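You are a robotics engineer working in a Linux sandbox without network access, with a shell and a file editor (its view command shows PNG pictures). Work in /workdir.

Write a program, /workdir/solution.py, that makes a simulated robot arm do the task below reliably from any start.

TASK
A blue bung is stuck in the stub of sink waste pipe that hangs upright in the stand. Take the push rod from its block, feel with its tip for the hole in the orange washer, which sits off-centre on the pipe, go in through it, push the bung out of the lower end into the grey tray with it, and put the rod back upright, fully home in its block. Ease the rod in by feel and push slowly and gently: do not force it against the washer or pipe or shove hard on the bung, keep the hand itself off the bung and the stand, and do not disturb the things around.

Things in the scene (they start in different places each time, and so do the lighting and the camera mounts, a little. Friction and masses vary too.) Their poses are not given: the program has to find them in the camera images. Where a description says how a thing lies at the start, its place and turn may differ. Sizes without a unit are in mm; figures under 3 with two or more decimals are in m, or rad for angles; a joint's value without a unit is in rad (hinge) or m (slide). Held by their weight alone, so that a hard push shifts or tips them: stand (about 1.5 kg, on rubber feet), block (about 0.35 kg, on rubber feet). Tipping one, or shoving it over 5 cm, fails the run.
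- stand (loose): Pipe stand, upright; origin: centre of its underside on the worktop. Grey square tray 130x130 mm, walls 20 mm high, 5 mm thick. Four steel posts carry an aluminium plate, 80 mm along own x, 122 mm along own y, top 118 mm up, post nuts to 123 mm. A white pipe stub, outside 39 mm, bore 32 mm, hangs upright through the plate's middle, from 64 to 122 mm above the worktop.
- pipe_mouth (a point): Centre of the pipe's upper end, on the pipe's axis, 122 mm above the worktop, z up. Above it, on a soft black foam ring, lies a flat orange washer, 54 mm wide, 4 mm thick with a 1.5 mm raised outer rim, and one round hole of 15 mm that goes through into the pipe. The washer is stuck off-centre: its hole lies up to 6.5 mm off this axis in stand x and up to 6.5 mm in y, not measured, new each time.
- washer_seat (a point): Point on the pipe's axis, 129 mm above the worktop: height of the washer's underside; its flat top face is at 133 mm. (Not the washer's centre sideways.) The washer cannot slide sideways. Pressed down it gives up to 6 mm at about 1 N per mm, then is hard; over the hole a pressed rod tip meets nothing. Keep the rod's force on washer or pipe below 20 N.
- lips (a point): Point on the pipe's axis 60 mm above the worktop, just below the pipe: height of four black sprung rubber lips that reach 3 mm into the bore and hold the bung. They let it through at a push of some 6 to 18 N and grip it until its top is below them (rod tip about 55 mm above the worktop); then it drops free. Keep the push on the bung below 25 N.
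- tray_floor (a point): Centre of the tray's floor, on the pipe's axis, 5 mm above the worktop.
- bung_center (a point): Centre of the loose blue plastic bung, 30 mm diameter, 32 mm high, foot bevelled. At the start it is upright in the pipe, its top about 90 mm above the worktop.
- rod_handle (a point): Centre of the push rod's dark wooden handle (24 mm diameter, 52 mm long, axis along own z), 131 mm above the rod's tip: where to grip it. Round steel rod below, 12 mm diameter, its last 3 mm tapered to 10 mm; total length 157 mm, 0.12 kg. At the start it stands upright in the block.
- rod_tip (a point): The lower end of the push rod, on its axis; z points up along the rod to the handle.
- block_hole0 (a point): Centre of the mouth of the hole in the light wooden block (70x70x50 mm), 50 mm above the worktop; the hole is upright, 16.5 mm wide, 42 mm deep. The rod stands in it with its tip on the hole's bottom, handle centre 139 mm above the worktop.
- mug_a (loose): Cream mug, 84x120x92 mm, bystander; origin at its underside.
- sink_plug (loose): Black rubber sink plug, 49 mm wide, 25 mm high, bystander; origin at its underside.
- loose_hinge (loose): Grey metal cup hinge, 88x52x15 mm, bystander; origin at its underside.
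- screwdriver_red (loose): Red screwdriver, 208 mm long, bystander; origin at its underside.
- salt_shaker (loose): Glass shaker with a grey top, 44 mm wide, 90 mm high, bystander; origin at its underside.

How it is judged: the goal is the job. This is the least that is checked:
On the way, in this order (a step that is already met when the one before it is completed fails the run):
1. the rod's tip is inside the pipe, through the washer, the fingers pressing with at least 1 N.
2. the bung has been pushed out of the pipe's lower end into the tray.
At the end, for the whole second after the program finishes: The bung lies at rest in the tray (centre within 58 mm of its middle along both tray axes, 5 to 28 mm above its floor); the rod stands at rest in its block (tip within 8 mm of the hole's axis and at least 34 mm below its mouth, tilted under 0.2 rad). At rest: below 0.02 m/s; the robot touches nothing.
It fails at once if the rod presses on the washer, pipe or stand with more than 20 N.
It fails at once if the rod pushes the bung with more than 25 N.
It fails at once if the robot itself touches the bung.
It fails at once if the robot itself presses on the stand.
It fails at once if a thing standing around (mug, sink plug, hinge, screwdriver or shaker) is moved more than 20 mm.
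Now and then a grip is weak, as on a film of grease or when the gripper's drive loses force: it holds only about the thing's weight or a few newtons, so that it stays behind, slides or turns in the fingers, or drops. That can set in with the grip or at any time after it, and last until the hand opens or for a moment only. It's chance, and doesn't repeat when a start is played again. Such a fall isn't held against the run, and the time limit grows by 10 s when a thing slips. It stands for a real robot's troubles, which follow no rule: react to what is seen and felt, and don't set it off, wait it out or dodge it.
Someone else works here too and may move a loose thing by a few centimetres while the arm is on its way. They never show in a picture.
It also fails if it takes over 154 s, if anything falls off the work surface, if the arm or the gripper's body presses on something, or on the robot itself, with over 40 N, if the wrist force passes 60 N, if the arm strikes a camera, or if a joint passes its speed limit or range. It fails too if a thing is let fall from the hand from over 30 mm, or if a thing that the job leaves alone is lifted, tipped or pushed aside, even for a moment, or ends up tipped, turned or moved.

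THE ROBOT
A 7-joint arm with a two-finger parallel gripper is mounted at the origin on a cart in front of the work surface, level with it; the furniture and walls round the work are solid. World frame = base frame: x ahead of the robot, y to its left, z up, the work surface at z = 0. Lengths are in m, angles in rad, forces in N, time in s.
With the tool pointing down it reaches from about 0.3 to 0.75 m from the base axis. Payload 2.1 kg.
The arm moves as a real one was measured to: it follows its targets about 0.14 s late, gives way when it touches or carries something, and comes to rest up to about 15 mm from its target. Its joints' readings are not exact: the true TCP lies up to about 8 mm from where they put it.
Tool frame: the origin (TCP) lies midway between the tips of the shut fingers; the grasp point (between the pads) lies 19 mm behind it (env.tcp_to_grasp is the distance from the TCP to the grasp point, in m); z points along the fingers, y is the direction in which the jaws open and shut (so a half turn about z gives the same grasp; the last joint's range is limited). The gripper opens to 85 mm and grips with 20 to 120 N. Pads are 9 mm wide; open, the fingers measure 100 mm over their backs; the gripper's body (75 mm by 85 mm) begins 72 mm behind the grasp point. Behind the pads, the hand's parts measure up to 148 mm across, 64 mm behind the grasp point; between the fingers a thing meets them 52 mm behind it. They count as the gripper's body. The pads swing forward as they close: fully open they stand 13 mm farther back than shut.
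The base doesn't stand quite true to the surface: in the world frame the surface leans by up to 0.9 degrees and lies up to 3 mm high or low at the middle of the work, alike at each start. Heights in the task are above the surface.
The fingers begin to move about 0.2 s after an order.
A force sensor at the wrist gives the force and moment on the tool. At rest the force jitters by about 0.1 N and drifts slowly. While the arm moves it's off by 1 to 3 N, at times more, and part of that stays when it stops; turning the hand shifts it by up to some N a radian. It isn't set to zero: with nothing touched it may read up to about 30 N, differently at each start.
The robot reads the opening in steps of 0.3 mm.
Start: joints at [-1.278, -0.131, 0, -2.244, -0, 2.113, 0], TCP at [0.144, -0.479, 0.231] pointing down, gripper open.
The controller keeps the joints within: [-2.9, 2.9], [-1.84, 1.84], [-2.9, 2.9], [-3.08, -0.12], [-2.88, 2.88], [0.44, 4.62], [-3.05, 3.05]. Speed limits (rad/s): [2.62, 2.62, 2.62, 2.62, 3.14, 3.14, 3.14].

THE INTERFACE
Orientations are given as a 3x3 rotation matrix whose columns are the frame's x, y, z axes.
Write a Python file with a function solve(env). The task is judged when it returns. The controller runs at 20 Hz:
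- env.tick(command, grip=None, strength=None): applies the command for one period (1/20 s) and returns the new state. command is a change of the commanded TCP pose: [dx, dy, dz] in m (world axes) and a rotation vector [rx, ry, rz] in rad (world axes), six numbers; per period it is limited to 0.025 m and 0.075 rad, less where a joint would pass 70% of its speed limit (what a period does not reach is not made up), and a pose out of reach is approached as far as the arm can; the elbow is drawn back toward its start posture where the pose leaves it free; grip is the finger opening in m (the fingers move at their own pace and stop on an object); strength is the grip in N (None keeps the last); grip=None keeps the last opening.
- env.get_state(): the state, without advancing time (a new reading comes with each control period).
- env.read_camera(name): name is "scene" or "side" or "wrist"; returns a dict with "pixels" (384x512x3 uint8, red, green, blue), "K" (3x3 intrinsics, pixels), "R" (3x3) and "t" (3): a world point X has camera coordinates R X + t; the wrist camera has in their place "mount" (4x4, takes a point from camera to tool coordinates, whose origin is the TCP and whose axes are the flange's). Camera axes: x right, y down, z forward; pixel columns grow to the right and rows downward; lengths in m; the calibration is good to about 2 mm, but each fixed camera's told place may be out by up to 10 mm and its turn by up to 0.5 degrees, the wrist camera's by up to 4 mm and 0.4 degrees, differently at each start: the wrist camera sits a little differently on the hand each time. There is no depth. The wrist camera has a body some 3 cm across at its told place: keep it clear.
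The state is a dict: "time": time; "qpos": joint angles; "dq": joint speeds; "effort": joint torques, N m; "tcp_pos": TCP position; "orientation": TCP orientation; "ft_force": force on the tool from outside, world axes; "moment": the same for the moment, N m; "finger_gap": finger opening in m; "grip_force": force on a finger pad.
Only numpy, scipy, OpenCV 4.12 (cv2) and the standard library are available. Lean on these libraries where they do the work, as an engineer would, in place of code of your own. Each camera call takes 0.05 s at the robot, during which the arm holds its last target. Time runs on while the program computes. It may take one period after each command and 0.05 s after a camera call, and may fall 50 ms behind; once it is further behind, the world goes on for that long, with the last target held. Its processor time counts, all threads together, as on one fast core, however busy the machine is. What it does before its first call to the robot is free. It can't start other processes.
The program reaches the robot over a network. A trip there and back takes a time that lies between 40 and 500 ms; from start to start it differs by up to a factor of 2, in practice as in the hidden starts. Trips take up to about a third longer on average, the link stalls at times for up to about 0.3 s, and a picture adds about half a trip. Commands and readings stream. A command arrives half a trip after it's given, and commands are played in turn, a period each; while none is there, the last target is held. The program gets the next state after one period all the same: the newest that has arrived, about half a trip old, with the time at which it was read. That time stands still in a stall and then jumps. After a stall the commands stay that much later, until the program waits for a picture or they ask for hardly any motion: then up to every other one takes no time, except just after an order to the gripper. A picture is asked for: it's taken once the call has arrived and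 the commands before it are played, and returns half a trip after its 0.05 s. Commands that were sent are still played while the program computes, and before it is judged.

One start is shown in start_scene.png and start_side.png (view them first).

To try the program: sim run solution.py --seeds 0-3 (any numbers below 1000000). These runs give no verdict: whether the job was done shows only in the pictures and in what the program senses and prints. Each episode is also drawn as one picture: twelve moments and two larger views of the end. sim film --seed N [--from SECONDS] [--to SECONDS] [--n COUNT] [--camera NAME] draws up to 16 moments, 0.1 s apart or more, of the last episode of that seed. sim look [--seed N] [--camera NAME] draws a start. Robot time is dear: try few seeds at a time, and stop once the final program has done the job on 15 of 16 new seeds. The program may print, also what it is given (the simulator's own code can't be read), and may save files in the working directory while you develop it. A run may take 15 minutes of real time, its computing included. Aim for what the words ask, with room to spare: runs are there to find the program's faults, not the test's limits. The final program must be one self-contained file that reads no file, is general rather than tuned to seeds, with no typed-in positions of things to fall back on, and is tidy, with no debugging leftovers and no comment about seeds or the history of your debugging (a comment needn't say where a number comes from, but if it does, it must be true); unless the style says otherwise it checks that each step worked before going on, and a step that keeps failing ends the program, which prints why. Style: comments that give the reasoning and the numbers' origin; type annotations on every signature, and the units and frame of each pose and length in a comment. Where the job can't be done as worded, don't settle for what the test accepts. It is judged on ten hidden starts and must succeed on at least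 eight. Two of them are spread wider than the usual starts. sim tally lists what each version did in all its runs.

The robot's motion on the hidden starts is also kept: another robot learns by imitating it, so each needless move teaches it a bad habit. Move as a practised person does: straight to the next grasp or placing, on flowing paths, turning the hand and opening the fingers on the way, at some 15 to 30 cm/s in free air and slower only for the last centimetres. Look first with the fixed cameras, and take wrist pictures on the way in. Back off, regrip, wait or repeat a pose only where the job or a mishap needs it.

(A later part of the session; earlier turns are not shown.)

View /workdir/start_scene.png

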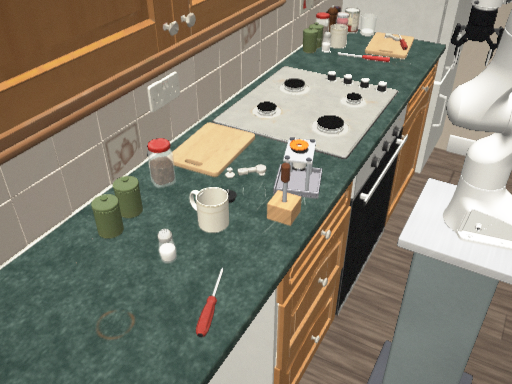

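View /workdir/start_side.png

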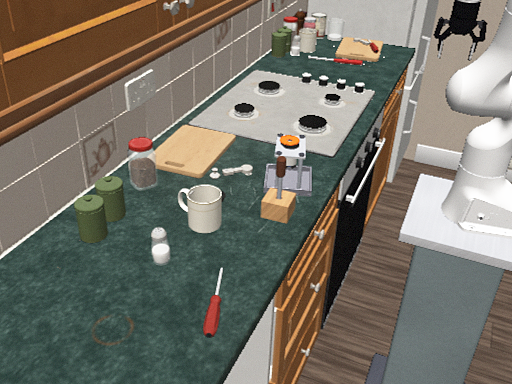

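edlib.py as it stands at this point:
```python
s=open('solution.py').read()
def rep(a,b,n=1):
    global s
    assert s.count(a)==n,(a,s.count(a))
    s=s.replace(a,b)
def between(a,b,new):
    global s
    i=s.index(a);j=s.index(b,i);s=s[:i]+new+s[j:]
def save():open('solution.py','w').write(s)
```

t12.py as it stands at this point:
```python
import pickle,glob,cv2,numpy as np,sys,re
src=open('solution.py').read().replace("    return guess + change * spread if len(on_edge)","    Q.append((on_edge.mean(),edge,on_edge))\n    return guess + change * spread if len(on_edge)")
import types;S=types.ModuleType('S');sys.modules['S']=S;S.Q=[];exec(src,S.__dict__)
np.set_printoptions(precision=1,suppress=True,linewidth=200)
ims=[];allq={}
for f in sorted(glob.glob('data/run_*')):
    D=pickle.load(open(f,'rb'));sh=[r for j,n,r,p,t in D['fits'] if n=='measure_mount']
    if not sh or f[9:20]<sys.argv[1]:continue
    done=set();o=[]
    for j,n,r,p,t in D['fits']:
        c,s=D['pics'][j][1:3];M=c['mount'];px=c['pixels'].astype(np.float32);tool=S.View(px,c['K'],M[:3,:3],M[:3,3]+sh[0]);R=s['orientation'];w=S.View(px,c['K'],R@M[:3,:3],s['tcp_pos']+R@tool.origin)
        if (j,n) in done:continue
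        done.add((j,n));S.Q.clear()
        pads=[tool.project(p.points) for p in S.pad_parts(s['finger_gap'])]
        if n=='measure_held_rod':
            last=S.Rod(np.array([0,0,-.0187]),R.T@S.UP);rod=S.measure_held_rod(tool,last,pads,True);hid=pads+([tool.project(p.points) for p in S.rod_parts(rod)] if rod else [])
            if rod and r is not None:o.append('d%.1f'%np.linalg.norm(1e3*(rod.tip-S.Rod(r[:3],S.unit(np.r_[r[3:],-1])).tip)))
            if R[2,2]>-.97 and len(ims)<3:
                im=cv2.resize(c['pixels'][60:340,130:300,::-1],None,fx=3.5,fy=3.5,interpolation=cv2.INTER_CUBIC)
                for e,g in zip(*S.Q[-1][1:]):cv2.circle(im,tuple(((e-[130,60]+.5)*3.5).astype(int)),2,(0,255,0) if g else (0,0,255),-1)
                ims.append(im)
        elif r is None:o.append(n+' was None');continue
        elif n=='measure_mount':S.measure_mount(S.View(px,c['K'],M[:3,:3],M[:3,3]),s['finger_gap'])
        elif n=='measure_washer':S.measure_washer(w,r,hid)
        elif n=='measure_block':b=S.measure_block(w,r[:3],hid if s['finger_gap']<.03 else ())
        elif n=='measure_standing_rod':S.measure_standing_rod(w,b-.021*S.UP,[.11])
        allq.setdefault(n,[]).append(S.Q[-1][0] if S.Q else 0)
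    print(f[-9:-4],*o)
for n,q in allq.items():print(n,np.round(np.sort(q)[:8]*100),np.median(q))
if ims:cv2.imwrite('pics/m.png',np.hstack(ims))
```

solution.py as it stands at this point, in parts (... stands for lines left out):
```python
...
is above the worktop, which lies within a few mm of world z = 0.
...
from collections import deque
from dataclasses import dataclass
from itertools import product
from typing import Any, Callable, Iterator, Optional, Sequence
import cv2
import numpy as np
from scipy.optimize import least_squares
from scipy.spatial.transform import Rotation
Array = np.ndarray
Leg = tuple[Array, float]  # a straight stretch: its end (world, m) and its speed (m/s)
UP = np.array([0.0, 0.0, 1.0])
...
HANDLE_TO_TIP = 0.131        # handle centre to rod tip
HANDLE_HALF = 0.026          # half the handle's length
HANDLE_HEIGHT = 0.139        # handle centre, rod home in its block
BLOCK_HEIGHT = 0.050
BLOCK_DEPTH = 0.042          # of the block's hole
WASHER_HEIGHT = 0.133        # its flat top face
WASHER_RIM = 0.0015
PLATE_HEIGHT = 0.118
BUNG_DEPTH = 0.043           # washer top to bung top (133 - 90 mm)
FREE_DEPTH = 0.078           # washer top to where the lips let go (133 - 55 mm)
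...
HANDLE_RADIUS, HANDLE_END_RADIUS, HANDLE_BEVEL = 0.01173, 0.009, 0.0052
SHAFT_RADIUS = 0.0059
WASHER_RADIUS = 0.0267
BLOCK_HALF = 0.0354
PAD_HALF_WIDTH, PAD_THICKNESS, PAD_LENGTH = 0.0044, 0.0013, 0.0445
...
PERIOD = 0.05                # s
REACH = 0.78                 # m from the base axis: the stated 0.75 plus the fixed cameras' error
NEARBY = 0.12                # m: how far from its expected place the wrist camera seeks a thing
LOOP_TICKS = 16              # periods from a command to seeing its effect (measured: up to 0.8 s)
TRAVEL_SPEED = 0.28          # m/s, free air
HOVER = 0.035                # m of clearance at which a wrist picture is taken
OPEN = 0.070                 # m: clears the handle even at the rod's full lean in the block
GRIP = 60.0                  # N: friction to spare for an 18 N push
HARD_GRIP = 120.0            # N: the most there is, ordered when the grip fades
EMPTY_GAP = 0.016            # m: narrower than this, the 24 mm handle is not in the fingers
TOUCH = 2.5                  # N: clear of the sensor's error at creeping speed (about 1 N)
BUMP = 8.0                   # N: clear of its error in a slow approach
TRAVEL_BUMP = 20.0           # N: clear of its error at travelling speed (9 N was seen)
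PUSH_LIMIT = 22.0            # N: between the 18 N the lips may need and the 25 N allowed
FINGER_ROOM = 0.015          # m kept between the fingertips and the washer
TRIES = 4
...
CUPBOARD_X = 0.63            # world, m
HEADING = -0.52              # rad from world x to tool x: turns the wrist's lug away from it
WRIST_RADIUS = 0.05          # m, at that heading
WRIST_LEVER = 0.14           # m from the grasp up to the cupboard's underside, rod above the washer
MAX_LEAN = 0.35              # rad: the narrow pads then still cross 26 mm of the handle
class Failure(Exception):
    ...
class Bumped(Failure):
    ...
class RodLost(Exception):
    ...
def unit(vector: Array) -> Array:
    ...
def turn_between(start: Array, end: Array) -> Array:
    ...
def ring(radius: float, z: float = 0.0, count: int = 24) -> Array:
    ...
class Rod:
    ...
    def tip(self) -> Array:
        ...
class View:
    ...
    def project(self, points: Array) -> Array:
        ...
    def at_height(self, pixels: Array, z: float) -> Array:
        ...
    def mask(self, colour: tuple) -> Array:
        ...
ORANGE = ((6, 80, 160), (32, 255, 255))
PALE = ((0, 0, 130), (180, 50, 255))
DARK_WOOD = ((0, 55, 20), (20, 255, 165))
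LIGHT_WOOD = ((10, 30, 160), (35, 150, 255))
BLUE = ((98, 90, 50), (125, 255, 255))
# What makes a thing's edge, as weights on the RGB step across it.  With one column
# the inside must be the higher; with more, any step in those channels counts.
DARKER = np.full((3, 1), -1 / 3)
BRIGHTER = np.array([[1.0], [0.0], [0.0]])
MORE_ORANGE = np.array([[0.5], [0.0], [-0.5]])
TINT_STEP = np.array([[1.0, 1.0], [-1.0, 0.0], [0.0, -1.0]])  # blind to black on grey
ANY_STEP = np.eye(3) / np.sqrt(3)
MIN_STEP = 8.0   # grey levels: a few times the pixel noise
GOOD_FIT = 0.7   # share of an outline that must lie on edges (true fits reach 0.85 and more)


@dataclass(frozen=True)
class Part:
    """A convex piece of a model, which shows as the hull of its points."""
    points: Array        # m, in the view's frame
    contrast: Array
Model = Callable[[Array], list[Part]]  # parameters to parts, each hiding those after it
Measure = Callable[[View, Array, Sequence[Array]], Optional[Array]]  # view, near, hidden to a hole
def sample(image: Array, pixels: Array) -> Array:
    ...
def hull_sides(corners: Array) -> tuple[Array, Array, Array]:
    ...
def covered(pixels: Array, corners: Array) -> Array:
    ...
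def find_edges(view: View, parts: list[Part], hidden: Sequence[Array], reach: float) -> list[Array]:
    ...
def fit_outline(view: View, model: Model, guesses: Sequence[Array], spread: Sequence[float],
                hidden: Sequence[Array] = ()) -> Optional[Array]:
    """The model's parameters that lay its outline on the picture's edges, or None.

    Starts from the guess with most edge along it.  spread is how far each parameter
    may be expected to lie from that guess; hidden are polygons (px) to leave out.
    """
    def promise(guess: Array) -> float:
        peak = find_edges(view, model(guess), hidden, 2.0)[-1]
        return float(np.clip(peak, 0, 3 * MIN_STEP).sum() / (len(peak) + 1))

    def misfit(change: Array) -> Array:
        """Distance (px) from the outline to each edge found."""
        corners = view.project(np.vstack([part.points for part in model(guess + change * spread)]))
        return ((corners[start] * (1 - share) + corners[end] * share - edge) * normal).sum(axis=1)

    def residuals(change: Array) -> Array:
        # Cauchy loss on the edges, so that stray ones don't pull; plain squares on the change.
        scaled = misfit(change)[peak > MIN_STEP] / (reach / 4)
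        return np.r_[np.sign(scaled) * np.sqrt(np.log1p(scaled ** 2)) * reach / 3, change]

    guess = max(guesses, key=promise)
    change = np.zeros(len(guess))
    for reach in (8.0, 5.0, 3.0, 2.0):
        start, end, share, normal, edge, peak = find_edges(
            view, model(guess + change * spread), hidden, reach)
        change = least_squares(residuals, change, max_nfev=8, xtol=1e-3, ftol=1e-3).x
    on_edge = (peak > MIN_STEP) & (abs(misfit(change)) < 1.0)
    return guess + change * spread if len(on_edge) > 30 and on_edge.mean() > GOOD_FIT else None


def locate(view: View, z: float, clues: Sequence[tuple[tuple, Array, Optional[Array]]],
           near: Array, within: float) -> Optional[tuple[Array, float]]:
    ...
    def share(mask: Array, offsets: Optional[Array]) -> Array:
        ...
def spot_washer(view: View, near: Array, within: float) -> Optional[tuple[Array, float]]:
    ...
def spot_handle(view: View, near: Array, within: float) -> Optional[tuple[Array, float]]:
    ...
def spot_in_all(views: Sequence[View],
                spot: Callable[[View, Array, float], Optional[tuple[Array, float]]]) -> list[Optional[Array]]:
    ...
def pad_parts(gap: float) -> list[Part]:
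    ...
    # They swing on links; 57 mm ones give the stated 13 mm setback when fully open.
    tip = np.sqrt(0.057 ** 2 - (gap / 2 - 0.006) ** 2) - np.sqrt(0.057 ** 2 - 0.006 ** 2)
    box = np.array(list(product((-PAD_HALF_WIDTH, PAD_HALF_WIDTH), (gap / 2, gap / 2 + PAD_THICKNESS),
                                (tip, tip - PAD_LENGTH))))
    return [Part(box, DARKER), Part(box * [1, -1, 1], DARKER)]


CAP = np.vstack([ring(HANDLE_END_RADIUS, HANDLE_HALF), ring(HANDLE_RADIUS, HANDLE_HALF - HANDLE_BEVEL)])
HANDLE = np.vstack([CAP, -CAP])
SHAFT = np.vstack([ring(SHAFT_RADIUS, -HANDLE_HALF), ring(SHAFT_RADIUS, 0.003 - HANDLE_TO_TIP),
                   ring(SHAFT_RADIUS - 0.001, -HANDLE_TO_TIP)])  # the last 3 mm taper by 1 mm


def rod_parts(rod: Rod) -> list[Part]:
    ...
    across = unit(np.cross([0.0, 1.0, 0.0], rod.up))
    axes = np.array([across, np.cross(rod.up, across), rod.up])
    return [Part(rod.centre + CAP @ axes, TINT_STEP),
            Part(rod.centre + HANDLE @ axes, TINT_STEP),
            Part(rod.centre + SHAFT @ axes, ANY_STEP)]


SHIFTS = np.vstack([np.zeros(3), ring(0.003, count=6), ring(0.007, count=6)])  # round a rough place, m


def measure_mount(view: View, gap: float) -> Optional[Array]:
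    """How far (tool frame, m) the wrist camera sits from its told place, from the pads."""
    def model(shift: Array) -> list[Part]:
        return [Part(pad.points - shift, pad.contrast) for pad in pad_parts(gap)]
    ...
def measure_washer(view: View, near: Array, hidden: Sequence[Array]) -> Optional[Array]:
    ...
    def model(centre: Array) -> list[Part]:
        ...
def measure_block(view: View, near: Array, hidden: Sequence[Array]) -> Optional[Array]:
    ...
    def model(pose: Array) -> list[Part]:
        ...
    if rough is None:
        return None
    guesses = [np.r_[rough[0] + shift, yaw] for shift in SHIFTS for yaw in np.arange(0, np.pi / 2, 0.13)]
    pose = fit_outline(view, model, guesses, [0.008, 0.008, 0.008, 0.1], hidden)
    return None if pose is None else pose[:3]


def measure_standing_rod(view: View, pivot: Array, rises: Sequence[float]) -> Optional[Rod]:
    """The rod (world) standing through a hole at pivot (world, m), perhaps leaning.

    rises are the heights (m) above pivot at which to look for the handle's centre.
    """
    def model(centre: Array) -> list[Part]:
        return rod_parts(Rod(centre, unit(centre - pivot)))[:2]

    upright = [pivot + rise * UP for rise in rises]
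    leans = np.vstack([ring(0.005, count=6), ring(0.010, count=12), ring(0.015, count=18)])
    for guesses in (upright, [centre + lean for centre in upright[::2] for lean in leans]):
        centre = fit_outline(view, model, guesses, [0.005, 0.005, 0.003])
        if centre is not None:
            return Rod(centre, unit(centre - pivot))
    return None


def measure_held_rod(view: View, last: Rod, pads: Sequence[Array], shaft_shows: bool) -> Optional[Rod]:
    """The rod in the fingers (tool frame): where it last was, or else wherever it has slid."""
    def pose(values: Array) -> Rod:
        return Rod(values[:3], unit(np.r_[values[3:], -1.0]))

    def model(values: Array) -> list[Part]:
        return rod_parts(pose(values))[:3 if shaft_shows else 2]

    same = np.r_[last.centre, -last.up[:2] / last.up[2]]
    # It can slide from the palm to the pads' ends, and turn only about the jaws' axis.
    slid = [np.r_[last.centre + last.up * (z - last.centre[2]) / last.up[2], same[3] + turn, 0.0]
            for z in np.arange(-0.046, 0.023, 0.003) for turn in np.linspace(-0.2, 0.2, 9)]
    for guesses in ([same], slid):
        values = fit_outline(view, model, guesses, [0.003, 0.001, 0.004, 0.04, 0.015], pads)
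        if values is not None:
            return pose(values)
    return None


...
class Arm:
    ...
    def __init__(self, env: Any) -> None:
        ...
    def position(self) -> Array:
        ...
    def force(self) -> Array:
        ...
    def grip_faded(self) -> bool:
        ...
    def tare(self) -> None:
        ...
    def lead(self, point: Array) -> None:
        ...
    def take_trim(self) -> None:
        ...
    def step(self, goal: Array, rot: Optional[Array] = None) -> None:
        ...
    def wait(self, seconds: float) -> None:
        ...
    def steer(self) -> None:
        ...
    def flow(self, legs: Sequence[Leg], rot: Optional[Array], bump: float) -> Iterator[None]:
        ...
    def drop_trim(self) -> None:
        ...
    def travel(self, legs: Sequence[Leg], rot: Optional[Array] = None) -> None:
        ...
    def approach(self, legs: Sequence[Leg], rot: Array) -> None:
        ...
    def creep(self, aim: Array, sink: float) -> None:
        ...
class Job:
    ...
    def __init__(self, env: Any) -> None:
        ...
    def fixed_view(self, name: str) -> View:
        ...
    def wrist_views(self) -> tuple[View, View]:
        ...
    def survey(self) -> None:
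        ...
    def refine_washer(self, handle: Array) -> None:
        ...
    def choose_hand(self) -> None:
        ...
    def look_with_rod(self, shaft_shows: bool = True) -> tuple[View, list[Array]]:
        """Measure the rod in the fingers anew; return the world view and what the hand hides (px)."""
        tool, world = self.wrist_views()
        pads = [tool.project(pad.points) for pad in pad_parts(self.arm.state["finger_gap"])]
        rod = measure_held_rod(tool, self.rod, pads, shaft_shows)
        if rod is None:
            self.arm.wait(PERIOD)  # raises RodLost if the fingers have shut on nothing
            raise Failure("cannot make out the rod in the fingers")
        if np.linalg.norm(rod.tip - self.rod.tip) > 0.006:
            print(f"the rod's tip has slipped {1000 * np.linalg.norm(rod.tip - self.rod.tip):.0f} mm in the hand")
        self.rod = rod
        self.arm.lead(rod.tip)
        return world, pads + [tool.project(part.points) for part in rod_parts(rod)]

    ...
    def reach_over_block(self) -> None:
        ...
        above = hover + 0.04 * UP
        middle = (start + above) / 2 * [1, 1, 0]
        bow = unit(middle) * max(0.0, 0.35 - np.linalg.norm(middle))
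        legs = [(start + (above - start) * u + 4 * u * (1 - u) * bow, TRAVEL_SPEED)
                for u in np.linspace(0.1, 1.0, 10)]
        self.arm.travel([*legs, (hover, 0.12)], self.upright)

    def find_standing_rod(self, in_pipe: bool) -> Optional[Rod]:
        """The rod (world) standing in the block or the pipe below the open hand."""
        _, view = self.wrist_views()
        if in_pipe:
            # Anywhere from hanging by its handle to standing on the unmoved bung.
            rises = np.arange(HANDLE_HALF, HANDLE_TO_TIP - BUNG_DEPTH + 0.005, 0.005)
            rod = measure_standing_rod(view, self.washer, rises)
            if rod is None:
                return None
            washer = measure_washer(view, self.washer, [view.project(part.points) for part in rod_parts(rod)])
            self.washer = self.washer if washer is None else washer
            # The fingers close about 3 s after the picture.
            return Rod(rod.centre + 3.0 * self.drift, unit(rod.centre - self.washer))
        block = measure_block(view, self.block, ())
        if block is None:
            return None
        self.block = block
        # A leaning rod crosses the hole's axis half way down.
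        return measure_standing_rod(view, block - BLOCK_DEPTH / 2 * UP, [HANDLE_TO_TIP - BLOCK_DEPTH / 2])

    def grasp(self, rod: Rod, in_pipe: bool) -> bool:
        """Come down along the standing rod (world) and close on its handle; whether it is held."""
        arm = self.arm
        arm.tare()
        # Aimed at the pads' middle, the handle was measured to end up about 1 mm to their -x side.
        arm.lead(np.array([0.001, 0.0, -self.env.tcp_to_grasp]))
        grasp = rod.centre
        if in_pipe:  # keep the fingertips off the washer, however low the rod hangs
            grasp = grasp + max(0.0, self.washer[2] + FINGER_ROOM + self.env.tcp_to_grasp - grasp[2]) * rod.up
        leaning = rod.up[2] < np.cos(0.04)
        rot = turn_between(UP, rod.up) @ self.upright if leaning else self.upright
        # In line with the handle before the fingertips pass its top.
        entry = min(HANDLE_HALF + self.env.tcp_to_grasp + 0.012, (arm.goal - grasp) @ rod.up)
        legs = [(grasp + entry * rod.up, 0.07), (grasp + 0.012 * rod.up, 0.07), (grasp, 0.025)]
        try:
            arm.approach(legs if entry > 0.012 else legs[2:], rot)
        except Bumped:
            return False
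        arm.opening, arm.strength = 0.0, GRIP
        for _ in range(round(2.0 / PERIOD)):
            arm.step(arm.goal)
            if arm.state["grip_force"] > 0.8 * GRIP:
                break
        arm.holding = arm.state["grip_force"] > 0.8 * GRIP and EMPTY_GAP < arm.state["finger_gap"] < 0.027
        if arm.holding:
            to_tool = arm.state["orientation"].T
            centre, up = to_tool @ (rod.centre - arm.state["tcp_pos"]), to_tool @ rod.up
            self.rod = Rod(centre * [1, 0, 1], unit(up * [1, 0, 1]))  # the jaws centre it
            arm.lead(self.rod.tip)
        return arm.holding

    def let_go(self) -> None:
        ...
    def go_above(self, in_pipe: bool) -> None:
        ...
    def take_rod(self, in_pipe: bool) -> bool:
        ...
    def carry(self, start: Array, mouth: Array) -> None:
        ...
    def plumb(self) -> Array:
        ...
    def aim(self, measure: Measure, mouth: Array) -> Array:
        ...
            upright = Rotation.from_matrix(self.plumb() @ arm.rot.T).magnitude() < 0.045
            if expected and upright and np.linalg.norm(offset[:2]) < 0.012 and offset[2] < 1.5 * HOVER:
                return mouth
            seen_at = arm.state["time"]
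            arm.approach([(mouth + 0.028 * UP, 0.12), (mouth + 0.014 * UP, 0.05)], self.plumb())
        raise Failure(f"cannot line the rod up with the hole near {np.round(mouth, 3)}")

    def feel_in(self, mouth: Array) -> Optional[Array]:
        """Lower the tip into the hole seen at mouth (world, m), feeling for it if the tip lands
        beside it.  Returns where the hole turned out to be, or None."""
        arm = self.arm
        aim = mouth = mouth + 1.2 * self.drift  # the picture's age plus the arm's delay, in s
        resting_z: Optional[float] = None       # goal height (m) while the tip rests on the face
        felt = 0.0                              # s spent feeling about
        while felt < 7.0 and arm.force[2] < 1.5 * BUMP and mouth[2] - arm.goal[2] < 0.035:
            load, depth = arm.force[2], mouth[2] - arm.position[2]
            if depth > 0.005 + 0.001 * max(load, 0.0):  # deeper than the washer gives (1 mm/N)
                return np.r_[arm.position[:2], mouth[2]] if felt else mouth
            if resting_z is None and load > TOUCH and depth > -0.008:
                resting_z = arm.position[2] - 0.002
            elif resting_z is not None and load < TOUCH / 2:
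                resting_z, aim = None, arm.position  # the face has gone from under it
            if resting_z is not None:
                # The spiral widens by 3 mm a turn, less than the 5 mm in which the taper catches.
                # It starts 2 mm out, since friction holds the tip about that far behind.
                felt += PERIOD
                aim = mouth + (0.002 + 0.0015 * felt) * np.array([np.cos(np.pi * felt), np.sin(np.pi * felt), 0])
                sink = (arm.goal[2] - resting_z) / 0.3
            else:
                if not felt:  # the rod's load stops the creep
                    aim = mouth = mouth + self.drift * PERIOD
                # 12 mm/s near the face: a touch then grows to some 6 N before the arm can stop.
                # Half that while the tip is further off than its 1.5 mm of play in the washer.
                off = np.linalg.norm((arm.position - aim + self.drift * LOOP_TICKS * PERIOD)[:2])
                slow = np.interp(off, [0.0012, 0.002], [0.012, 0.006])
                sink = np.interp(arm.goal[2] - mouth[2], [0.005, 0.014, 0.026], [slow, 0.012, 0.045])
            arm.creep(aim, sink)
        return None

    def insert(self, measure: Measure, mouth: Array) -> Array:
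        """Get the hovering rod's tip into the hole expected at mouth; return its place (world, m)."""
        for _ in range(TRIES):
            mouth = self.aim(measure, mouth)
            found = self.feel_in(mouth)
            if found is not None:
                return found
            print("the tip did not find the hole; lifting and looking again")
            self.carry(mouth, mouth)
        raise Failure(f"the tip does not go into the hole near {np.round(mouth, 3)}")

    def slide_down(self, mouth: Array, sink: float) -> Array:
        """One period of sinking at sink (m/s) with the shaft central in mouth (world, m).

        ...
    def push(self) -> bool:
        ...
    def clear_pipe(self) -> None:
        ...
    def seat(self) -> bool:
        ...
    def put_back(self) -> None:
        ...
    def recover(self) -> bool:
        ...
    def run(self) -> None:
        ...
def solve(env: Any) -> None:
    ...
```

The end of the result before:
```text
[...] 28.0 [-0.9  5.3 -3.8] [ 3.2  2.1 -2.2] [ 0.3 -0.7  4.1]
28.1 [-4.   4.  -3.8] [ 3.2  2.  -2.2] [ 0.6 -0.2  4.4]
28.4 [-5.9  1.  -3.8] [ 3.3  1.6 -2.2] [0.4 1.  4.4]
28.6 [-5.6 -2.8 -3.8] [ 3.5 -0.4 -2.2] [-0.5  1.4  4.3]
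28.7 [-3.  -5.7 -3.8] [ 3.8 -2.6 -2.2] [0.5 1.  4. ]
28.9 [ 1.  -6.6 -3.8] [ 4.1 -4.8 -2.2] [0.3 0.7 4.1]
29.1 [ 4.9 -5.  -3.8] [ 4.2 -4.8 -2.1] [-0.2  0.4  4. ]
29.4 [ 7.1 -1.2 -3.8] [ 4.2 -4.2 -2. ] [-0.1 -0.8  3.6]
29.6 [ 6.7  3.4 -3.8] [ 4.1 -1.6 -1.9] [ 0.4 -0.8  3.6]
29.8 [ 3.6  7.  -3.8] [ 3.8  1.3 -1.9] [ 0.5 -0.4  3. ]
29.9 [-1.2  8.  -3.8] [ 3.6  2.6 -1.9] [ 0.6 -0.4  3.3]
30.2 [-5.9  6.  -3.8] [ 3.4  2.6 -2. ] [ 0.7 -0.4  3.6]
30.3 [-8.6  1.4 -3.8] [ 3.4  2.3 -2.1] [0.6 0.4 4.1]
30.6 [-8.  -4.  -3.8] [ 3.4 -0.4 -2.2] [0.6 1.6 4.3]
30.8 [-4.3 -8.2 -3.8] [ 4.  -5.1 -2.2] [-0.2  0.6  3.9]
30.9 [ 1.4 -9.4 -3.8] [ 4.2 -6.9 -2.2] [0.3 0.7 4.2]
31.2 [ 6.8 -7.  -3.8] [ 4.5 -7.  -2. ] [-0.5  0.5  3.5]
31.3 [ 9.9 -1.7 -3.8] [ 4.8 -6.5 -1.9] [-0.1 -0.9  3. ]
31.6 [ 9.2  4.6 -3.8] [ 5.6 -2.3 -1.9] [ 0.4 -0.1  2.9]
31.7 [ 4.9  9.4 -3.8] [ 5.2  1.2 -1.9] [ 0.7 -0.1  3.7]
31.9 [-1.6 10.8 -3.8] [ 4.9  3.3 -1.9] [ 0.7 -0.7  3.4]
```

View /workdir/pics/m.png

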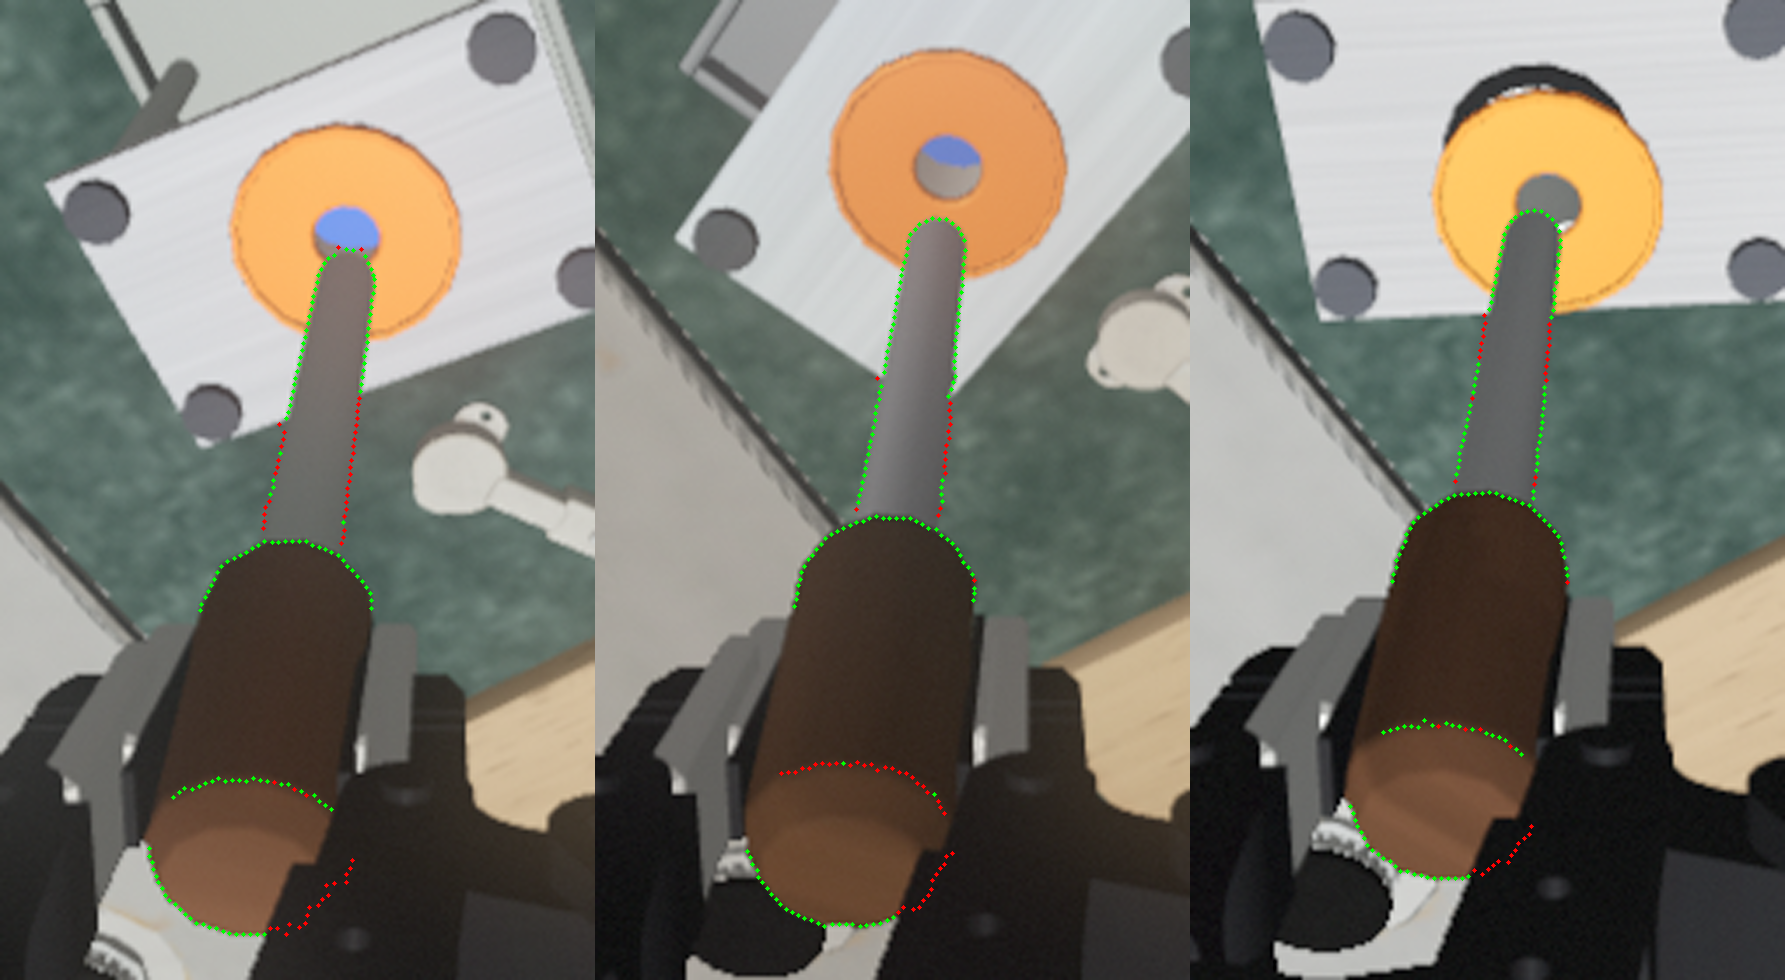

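```bash
cd /workdir; cat > ed5.py <<'E'
from edlib import *
rep("GOOD_FIT = 0.7   # share of an outline that must lie on edges (true fits reach 0.85 and more)\n",
"""MIN_SHOWN = 0.55  # share of an outline that must lie on edges; the rest may lack contrast
MIN_AGREED = 0.8  # share of the edges found along it that must lie on it
""")
rep("MIN_STEP = 8.0   #","MIN_STEP = 8.0    #")
rep("""    return guess + change * spread if len(on_edge) > 30 and on_edge.mean() > GOOD_FIT else None""",
"""    enough = max(20, MIN_SHOWN * len(peak), MIN_AGREED * np.sum(peak > MIN_STEP))
    return guess + change * spread if on_edge.sum() > enough else None""")
rep("CAP = np.vstack(",'''def finger_outlines(view: View, gap: float) -> list[Array]:
    """What the pads and the links behind them hide (px) in a tool-frame view at gap (m)."""
    link = np.array(list(product((-0.015, 0.015), (gap / 2 + 0.001, gap / 2 + 0.03), (-0.058, -0.085))))
    return [view.project(points) for points in (*(pad.points for pad in pad_parts(gap)), link, link * [1, -1, 1])]


CAP = np.vstack(''')
rep("""        pads = [tool.project(pad.points) for pad in pad_parts(self.arm.state["finger_gap"])]
        rod = measure_held_rod(tool, self.rod, pads, shaft_shows)""","""        fingers = finger_outlines(tool, self.arm.state["finger_gap"])
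        rod = measure_held_rod(tool, self.rod, fingers, shaft_shows)""")
rep("return world, pads + [","return world, fingers + [")
rep("last: Rod, pads: Sequence","last: Rod, fingers: Sequence")
rep("0.04, 0.015], pads)","0.04, 0.015], fingers)")
between("    upright = [pivot + rise","def measure_held_rod",'''    # Its play in the block lets the handle swing 16 mm off the axis.
    leans = np.vstack([np.zeros(3), ring(0.005, count=6), ring(0.010, count=12), ring(0.015, count=18)])
    guesses = [pivot + rise * UP + lean for rise in rises for lean in leans]
    centre = fit_outline(view, model, guesses, [0.005, 0.005, 0.003], hidden)
    return None if centre is None else Rod(centre, unit(centre - pivot))


''')
rep("def measure_standing_rod(view: View, pivot: Array, rises: Sequence[float]) ->","def measure_standing_rod(view: View, pivot: Array, rises: Sequence[float],\n                         hidden: Sequence[Array]) ->")
between("    def find_standing_rod(","    def grasp(",'''    def find_standing_rod(self, in_pipe: bool) -> Optional[Rod]:
        """The rod (world) standing in the block or the pipe below the open hand."""
        tool, view = self.wrist_views()
        fingers = finger_outlines(tool, self.arm.state["finger_gap"])
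        if in_pipe:
            # Anywhere from hanging by its handle to standing on the unmoved bung.
            rises = np.arange(HANDLE_HALF, HANDLE_TO_TIP - BUNG_DEPTH + 0.008, 0.008)
            rod = measure_standing_rod(view, self.washer, rises, fingers)
            if rod is None:
                return None
            washer = measure_washer(view, self.washer, fingers + rod_outlines(view, rod))
            self.washer = self.washer if washer is None else washer
            # The fingers close about 3 s after the picture.
            return Rod(rod.centre + 3.0 * self.drift, unit(rod.centre - self.washer))
        # The handle hides part of the block's outline, so each is measured twice, in turn.
        rod = None
        for _ in range(2):
            block = measure_block(view, self.block, fingers + (rod_outlines(view, rod) if rod else []))
            self.block = self.block if block is None else block
            # A leaning rod crosses the hole's axis half way down.
            rod = measure_standing_rod(view, self.block - BLOCK_DEPTH / 2 * UP,
                                       [HANDLE_TO_TIP - BLOCK_DEPTH / 2], fingers)
        return None if block is None else rod

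''')
rep("SHIFTS = np.vstack(",'''def rod_outlines(view: View, rod: Rod) -> list[Array]:
    """What the rod (in the view's frame) hides (px)."""
    return [view.project(part.points) for part in rod_parts(rod)]


SHIFTS = np.vstack(''')
rep("fingers + [tool.project(part.points) for part in rod_parts(rod)]","fingers + rod_outlines(tool, rod)")
between("    def feel_in(","    def insert(",'''    def lower(self, mouth: Array, drift: Array) -> tuple[bool, Array]:
        """Lower the tip at the hole at mouth (world, m), which moves at drift (world, m/s).

        Stops when the tip is in or meets something; returns which, and the hole's place by then.
        """
        arm = self.arm
        while mouth[2] - arm.goal[2] < 0.035:
            load, depth = arm.force[2], mouth[2] - arm.position[2]
            if depth > 0.005 + 0.001 * max(load, 0.0):  # deeper than the washer gives (1 mm/N)
                return True, mouth
            if load > (TOUCH if depth > -0.008 else BUMP):
                break
            mouth = mouth + drift * PERIOD
            # 12 mm/s near the face: a touch then grows to some 6 N before the arm can stop.
            # Half that while the tip is further off than its 1.5 mm of play in the washer.
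            off = np.linalg.norm((arm.position - mouth + drift * LOOP_TICKS * PERIOD)[:2])
            slow = np.interp(off, [0.0012, 0.002], [0.012, 0.006])
            arm.creep(mouth, np.interp(arm.goal[2] - mouth[2], [0.005, 0.014, 0.026], [slow, 0.012, 0.045]))
        return False, mouth

    def feel_for_hole(self, measure: Measure, mouth: Array) -> Optional[Array]:
        """Slide the tip, which has landed beside the hole near mouth (world, m), over the face
        until it drops in.  Returns where that happened (world, m), or None."""
        arm = self.arm
        arm.approach([(np.r_[arm.goal[:2], arm.position[2] - 0.003], 0.03)], arm.rot)  # ease the load
        view, hidden = self.look_with_rod()
        seen = measure(view, mouth, hidden)
        mouth = mouth if seen is None else np.r_[seen[:2], mouth[2]]
        # Friction holds the loaded tip up to 8 mm behind the goal, so the goal is not put on the
        # hole: it is drawn on for as long as the tip is not there.  After 2 s the place sought
        # spirals outwards by 4 mm a turn, less than the 5 mm in which the taper catches.
        for elapsed in np.arange(0.0, 8.0, PERIOD):
            if arm.force[2] < TOUCH / 2:  # the face has gone from under it
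                return np.r_[arm.position[:2], mouth[2]]
            if np.linalg.norm(arm.force) > 1.5 * BUMP:
                break
            angle = np.pi / 2 * elapsed
            sought = mouth + 0.001 * max(elapsed - 2.0, 0.0) * np.array([np.cos(angle), np.sin(angle), 0.0])
            arm.step(arm.goal + unit((sought - arm.position) * [1, 1, 0]) * 0.009 * PERIOD)
        return None

''')
rep("""            mouth = self.aim(measure, mouth)
            found = self.feel_in(mouth)
            if found is not None:
                return found
""","""            mouth = self.aim(measure, mouth)
            # The picture's age and the arm's delay come to about 1.2 s of drift.
            inside, mouth = self.lower(mouth + 1.2 * self.drift, self.drift)
            for _ in range(2):
                felt = None if inside else self.feel_for_hole(measure, mouth)
                if felt is None:
                    break
                inside, mouth = self.lower(felt, np.zeros(3))
            if inside:
                return mouth
""")
save()
E
python3 ed5.py
python3 - <<'E'
s=open('t12.py').read()
s=s.replace('''"    return guess + change * spread if len(on_edge)","    Q.append((on_edge.mean(),edge,on_edge))\\n    return guess + change * spread if len(on_edge)"''','''"    enough = max","    Q.append(((on_edge.mean(),on_edge.sum()/(1e-9+np.sum(peak>MIN_STEP))),edge,on_edge))\\n    enough = max"''')
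s=s.replace("[tool.project(p.points) for p in S.pad_parts(s['finger_gap'])]","S.finger_outlines(tool,s['finger_gap'])")
s=s.replace("        elif r is None:o.append(n+' was None');continue\n","        elif r is None and n!='measure_standing_rod':o.append(n+' was None');continue\n")
s=s.replace("S.measure_standing_rod(w,b-.021*S.UP,[.11])","""
            rr=S.measure_standing_rod(w,b-.021*S.UP,[.11],pads);o.append('lean%.2f'%np.arccos(rr.up[2]) if rr else 'NOROD');q=S.Q[-1]
            if rr:b2=S.measure_block(w,b,pads+S.rod_outlines(w,rr));o.append('db%.1f'%(1e3*np.linalg.norm(b2-b)));allq.setdefault('block2',[]).append(S.Q[-1][0]);S.Q.append(q)""")
s=s.replace("hid if s['finger_gap']<.03 else ())","hid if s['finger_gap']<.03 else pads);b=r[:3] if b is None else b")
s=s.replace("S.Q[-1][0] if S.Q else 0","S.Q[-1][0] if S.Q else (0,0)").replace("np.round(np.sort(q)[:8]*100),np.median(q)","*np.round(np.sort(q,axis=0)[:7].T*100),np.median(q,axis=0)*100")
open('t12.py','w').write(s)
E
python3 t12.py 0 | cut -c1-170; python3 - <<'E'
import pickle
T=pickle.load(open('data/run_24972540649.pkl','rb'))['ticks']
print([(round(k['s']['time'],1),round(k['s']['grip_force'])) for k in T[::3] if k['s']['time']>10.5])
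E
```

View /workdir/pics/m.png

```text
09000 lean0.01 db0.0 d0.5 d0.5 lean0.03 db0.0
09711 lean0.01 db0.0 lean0.01 db0.0 d0.4 d0.7 lean0.00 db0.0
11954 lean0.01 db0.0 d0.5 d0.5 lean0.02 db0.0
89844 lean0.09 db0.1 d0.2 lean0.10 db0.0
26890 lean0.01 db0.0 d0.6 d0.6 lean0.01 db0.0
59504 lean0.01 db0.0 d0.4 d0.5 lean0.02 db0.0
45311 lean0.01 db0.0 d0.3 d0.2 lean0.02 db0.0
95365 lean0.01 db0.0 d0.7 d0.7 d0.9 d0.8 d0.9 d0.7
75914 lean0.01 db0.0
82014 lean0.01 db0.2 d0.4 d0.5 lean0.06 db0.1
00655 lean0.01 db0.1 d0.4 d0.4 lean0.01 db0.1
47802 lean0.00 db0.0 d0.5 d0.6 d0.7 d0.5 lean0.02 db0.0
18123 lean0.01 db0.0 d0.2 d0.4 lean0.02 db0.0
79301 lean0.01 db0.0 d0.6 d0.9 lean0.02 db0.0
61559 lean0.01 db0.1 d0.9 d0.7 lean0.02 db0.0
07215 lean0.01 db0.0 d0.7 d0.6 NOROD
41037 lean0.01 db0.0 d0.7 d0.7 lean0.02 db0.1
41740 lean0.09 db0.1 d0.4 d0.4 d0.4 d0.4 d0.3 d0.3 d0.4 d0.4 lean0.09 db0.0
82251 lean0.01 db0.0 d0.6 d0.7 d0.6 d0.5 d0.6 d0.7 d0.7 d0.6 lean0.01 db0.0
00423 lean0.01 db0.0 d0.7 d0.6 d0.7 d0.8 d0.8 d0.8 d0.7 d0.7 lean0.09 db0.0
49313 lean0.01 db0.0 d0.6 d0.7 d0.6 d0.6 d0.6 d0.7 d0.7 d0.6 d0.7 d0.8 d0.7 d0.6
01950 lean0.09 db0.2 lean0.09 db0.1 d0.5 d0.5 d0.5 d0.4 d0.4 d0.5 d0.6 d0.6 d0.4 d0.5 d0.3 d0.5
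16959 lean0.09 db0.2 d0.5 d0.8 d0.3 lean0.08 db0.0
80891 lean0.01 db0.0 d0.4 d0.5 d0.4 lean0.02 db0.0
81601 lean0.01 db0.0 d0.6 d0.6 d0.7 lean0.02 db0.0
54739 lean0.01 db0.0 d0.7 d0.7 d0.5 lean0.03 db0.1
51720 lean0.01 db0.0
40649 lean0.01 db0.0
17269 lean0.01 db0.1 lean0.07 db0.1 d0.0 d0.1 lean0.01 db0.0
73724 NOROD d0.4 d0.4 d0.3 NOROD
89815 lean0.01 db0.0 d0.4 d0.6 d0.7 d0.7 lean0.02 db0.0
28581 lean0.01 db0.1 lean0.02 db0.1 d0.4 d0.4 d0.6 lean0.01 db0.1
measure_mount [91. 91. 92. 92. 92. 92. 93.] [97. 98. 98. 98. 99. 99. 99.] [94.2 99.3]
measure_block [71. 72. 77. 82. 82. 84. 84.] [91. 92. 92. 93. 94. 95. 96.] [88.3 99.4]
block2 [ 95.  98.  98.  98.  99. 100. 100.] [ 95.  98.  98.  98.  99. 100. 100.] [100. 100.]
measure_standing_rod [59. 73. 74. 75. 77. 78. 78.] [74. 76. 79. 85. 86. 87. 88.] [94.7 95.4]
measure_held_rod [77. 77. 83. 84. 85. 85. 86.] [89. 92. 92. 93. 93. 93. 93.] [96.5 98.3]
measure_washer [100. 100. 100. 100. 100. 100. 100.] [100. 100. 100. 100. 100. 100. 100.] [100. 100.]
[(10.5, 59), (10.7, 59), (10.8, 59), (11.0, 58), (11.2, 58), (11.3, 23), (11.4, 22), (11.6, 22), (11.7, 22), (11.9, 22), (12.1, 22), (12.2, 22), (12.3, 22), (12.5, 22), (12.7, 22), (12.8, 22), (12.9, 22), (13.1, 22), (13.2, 22), (13.4, 22), (13.5, 22)]
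```

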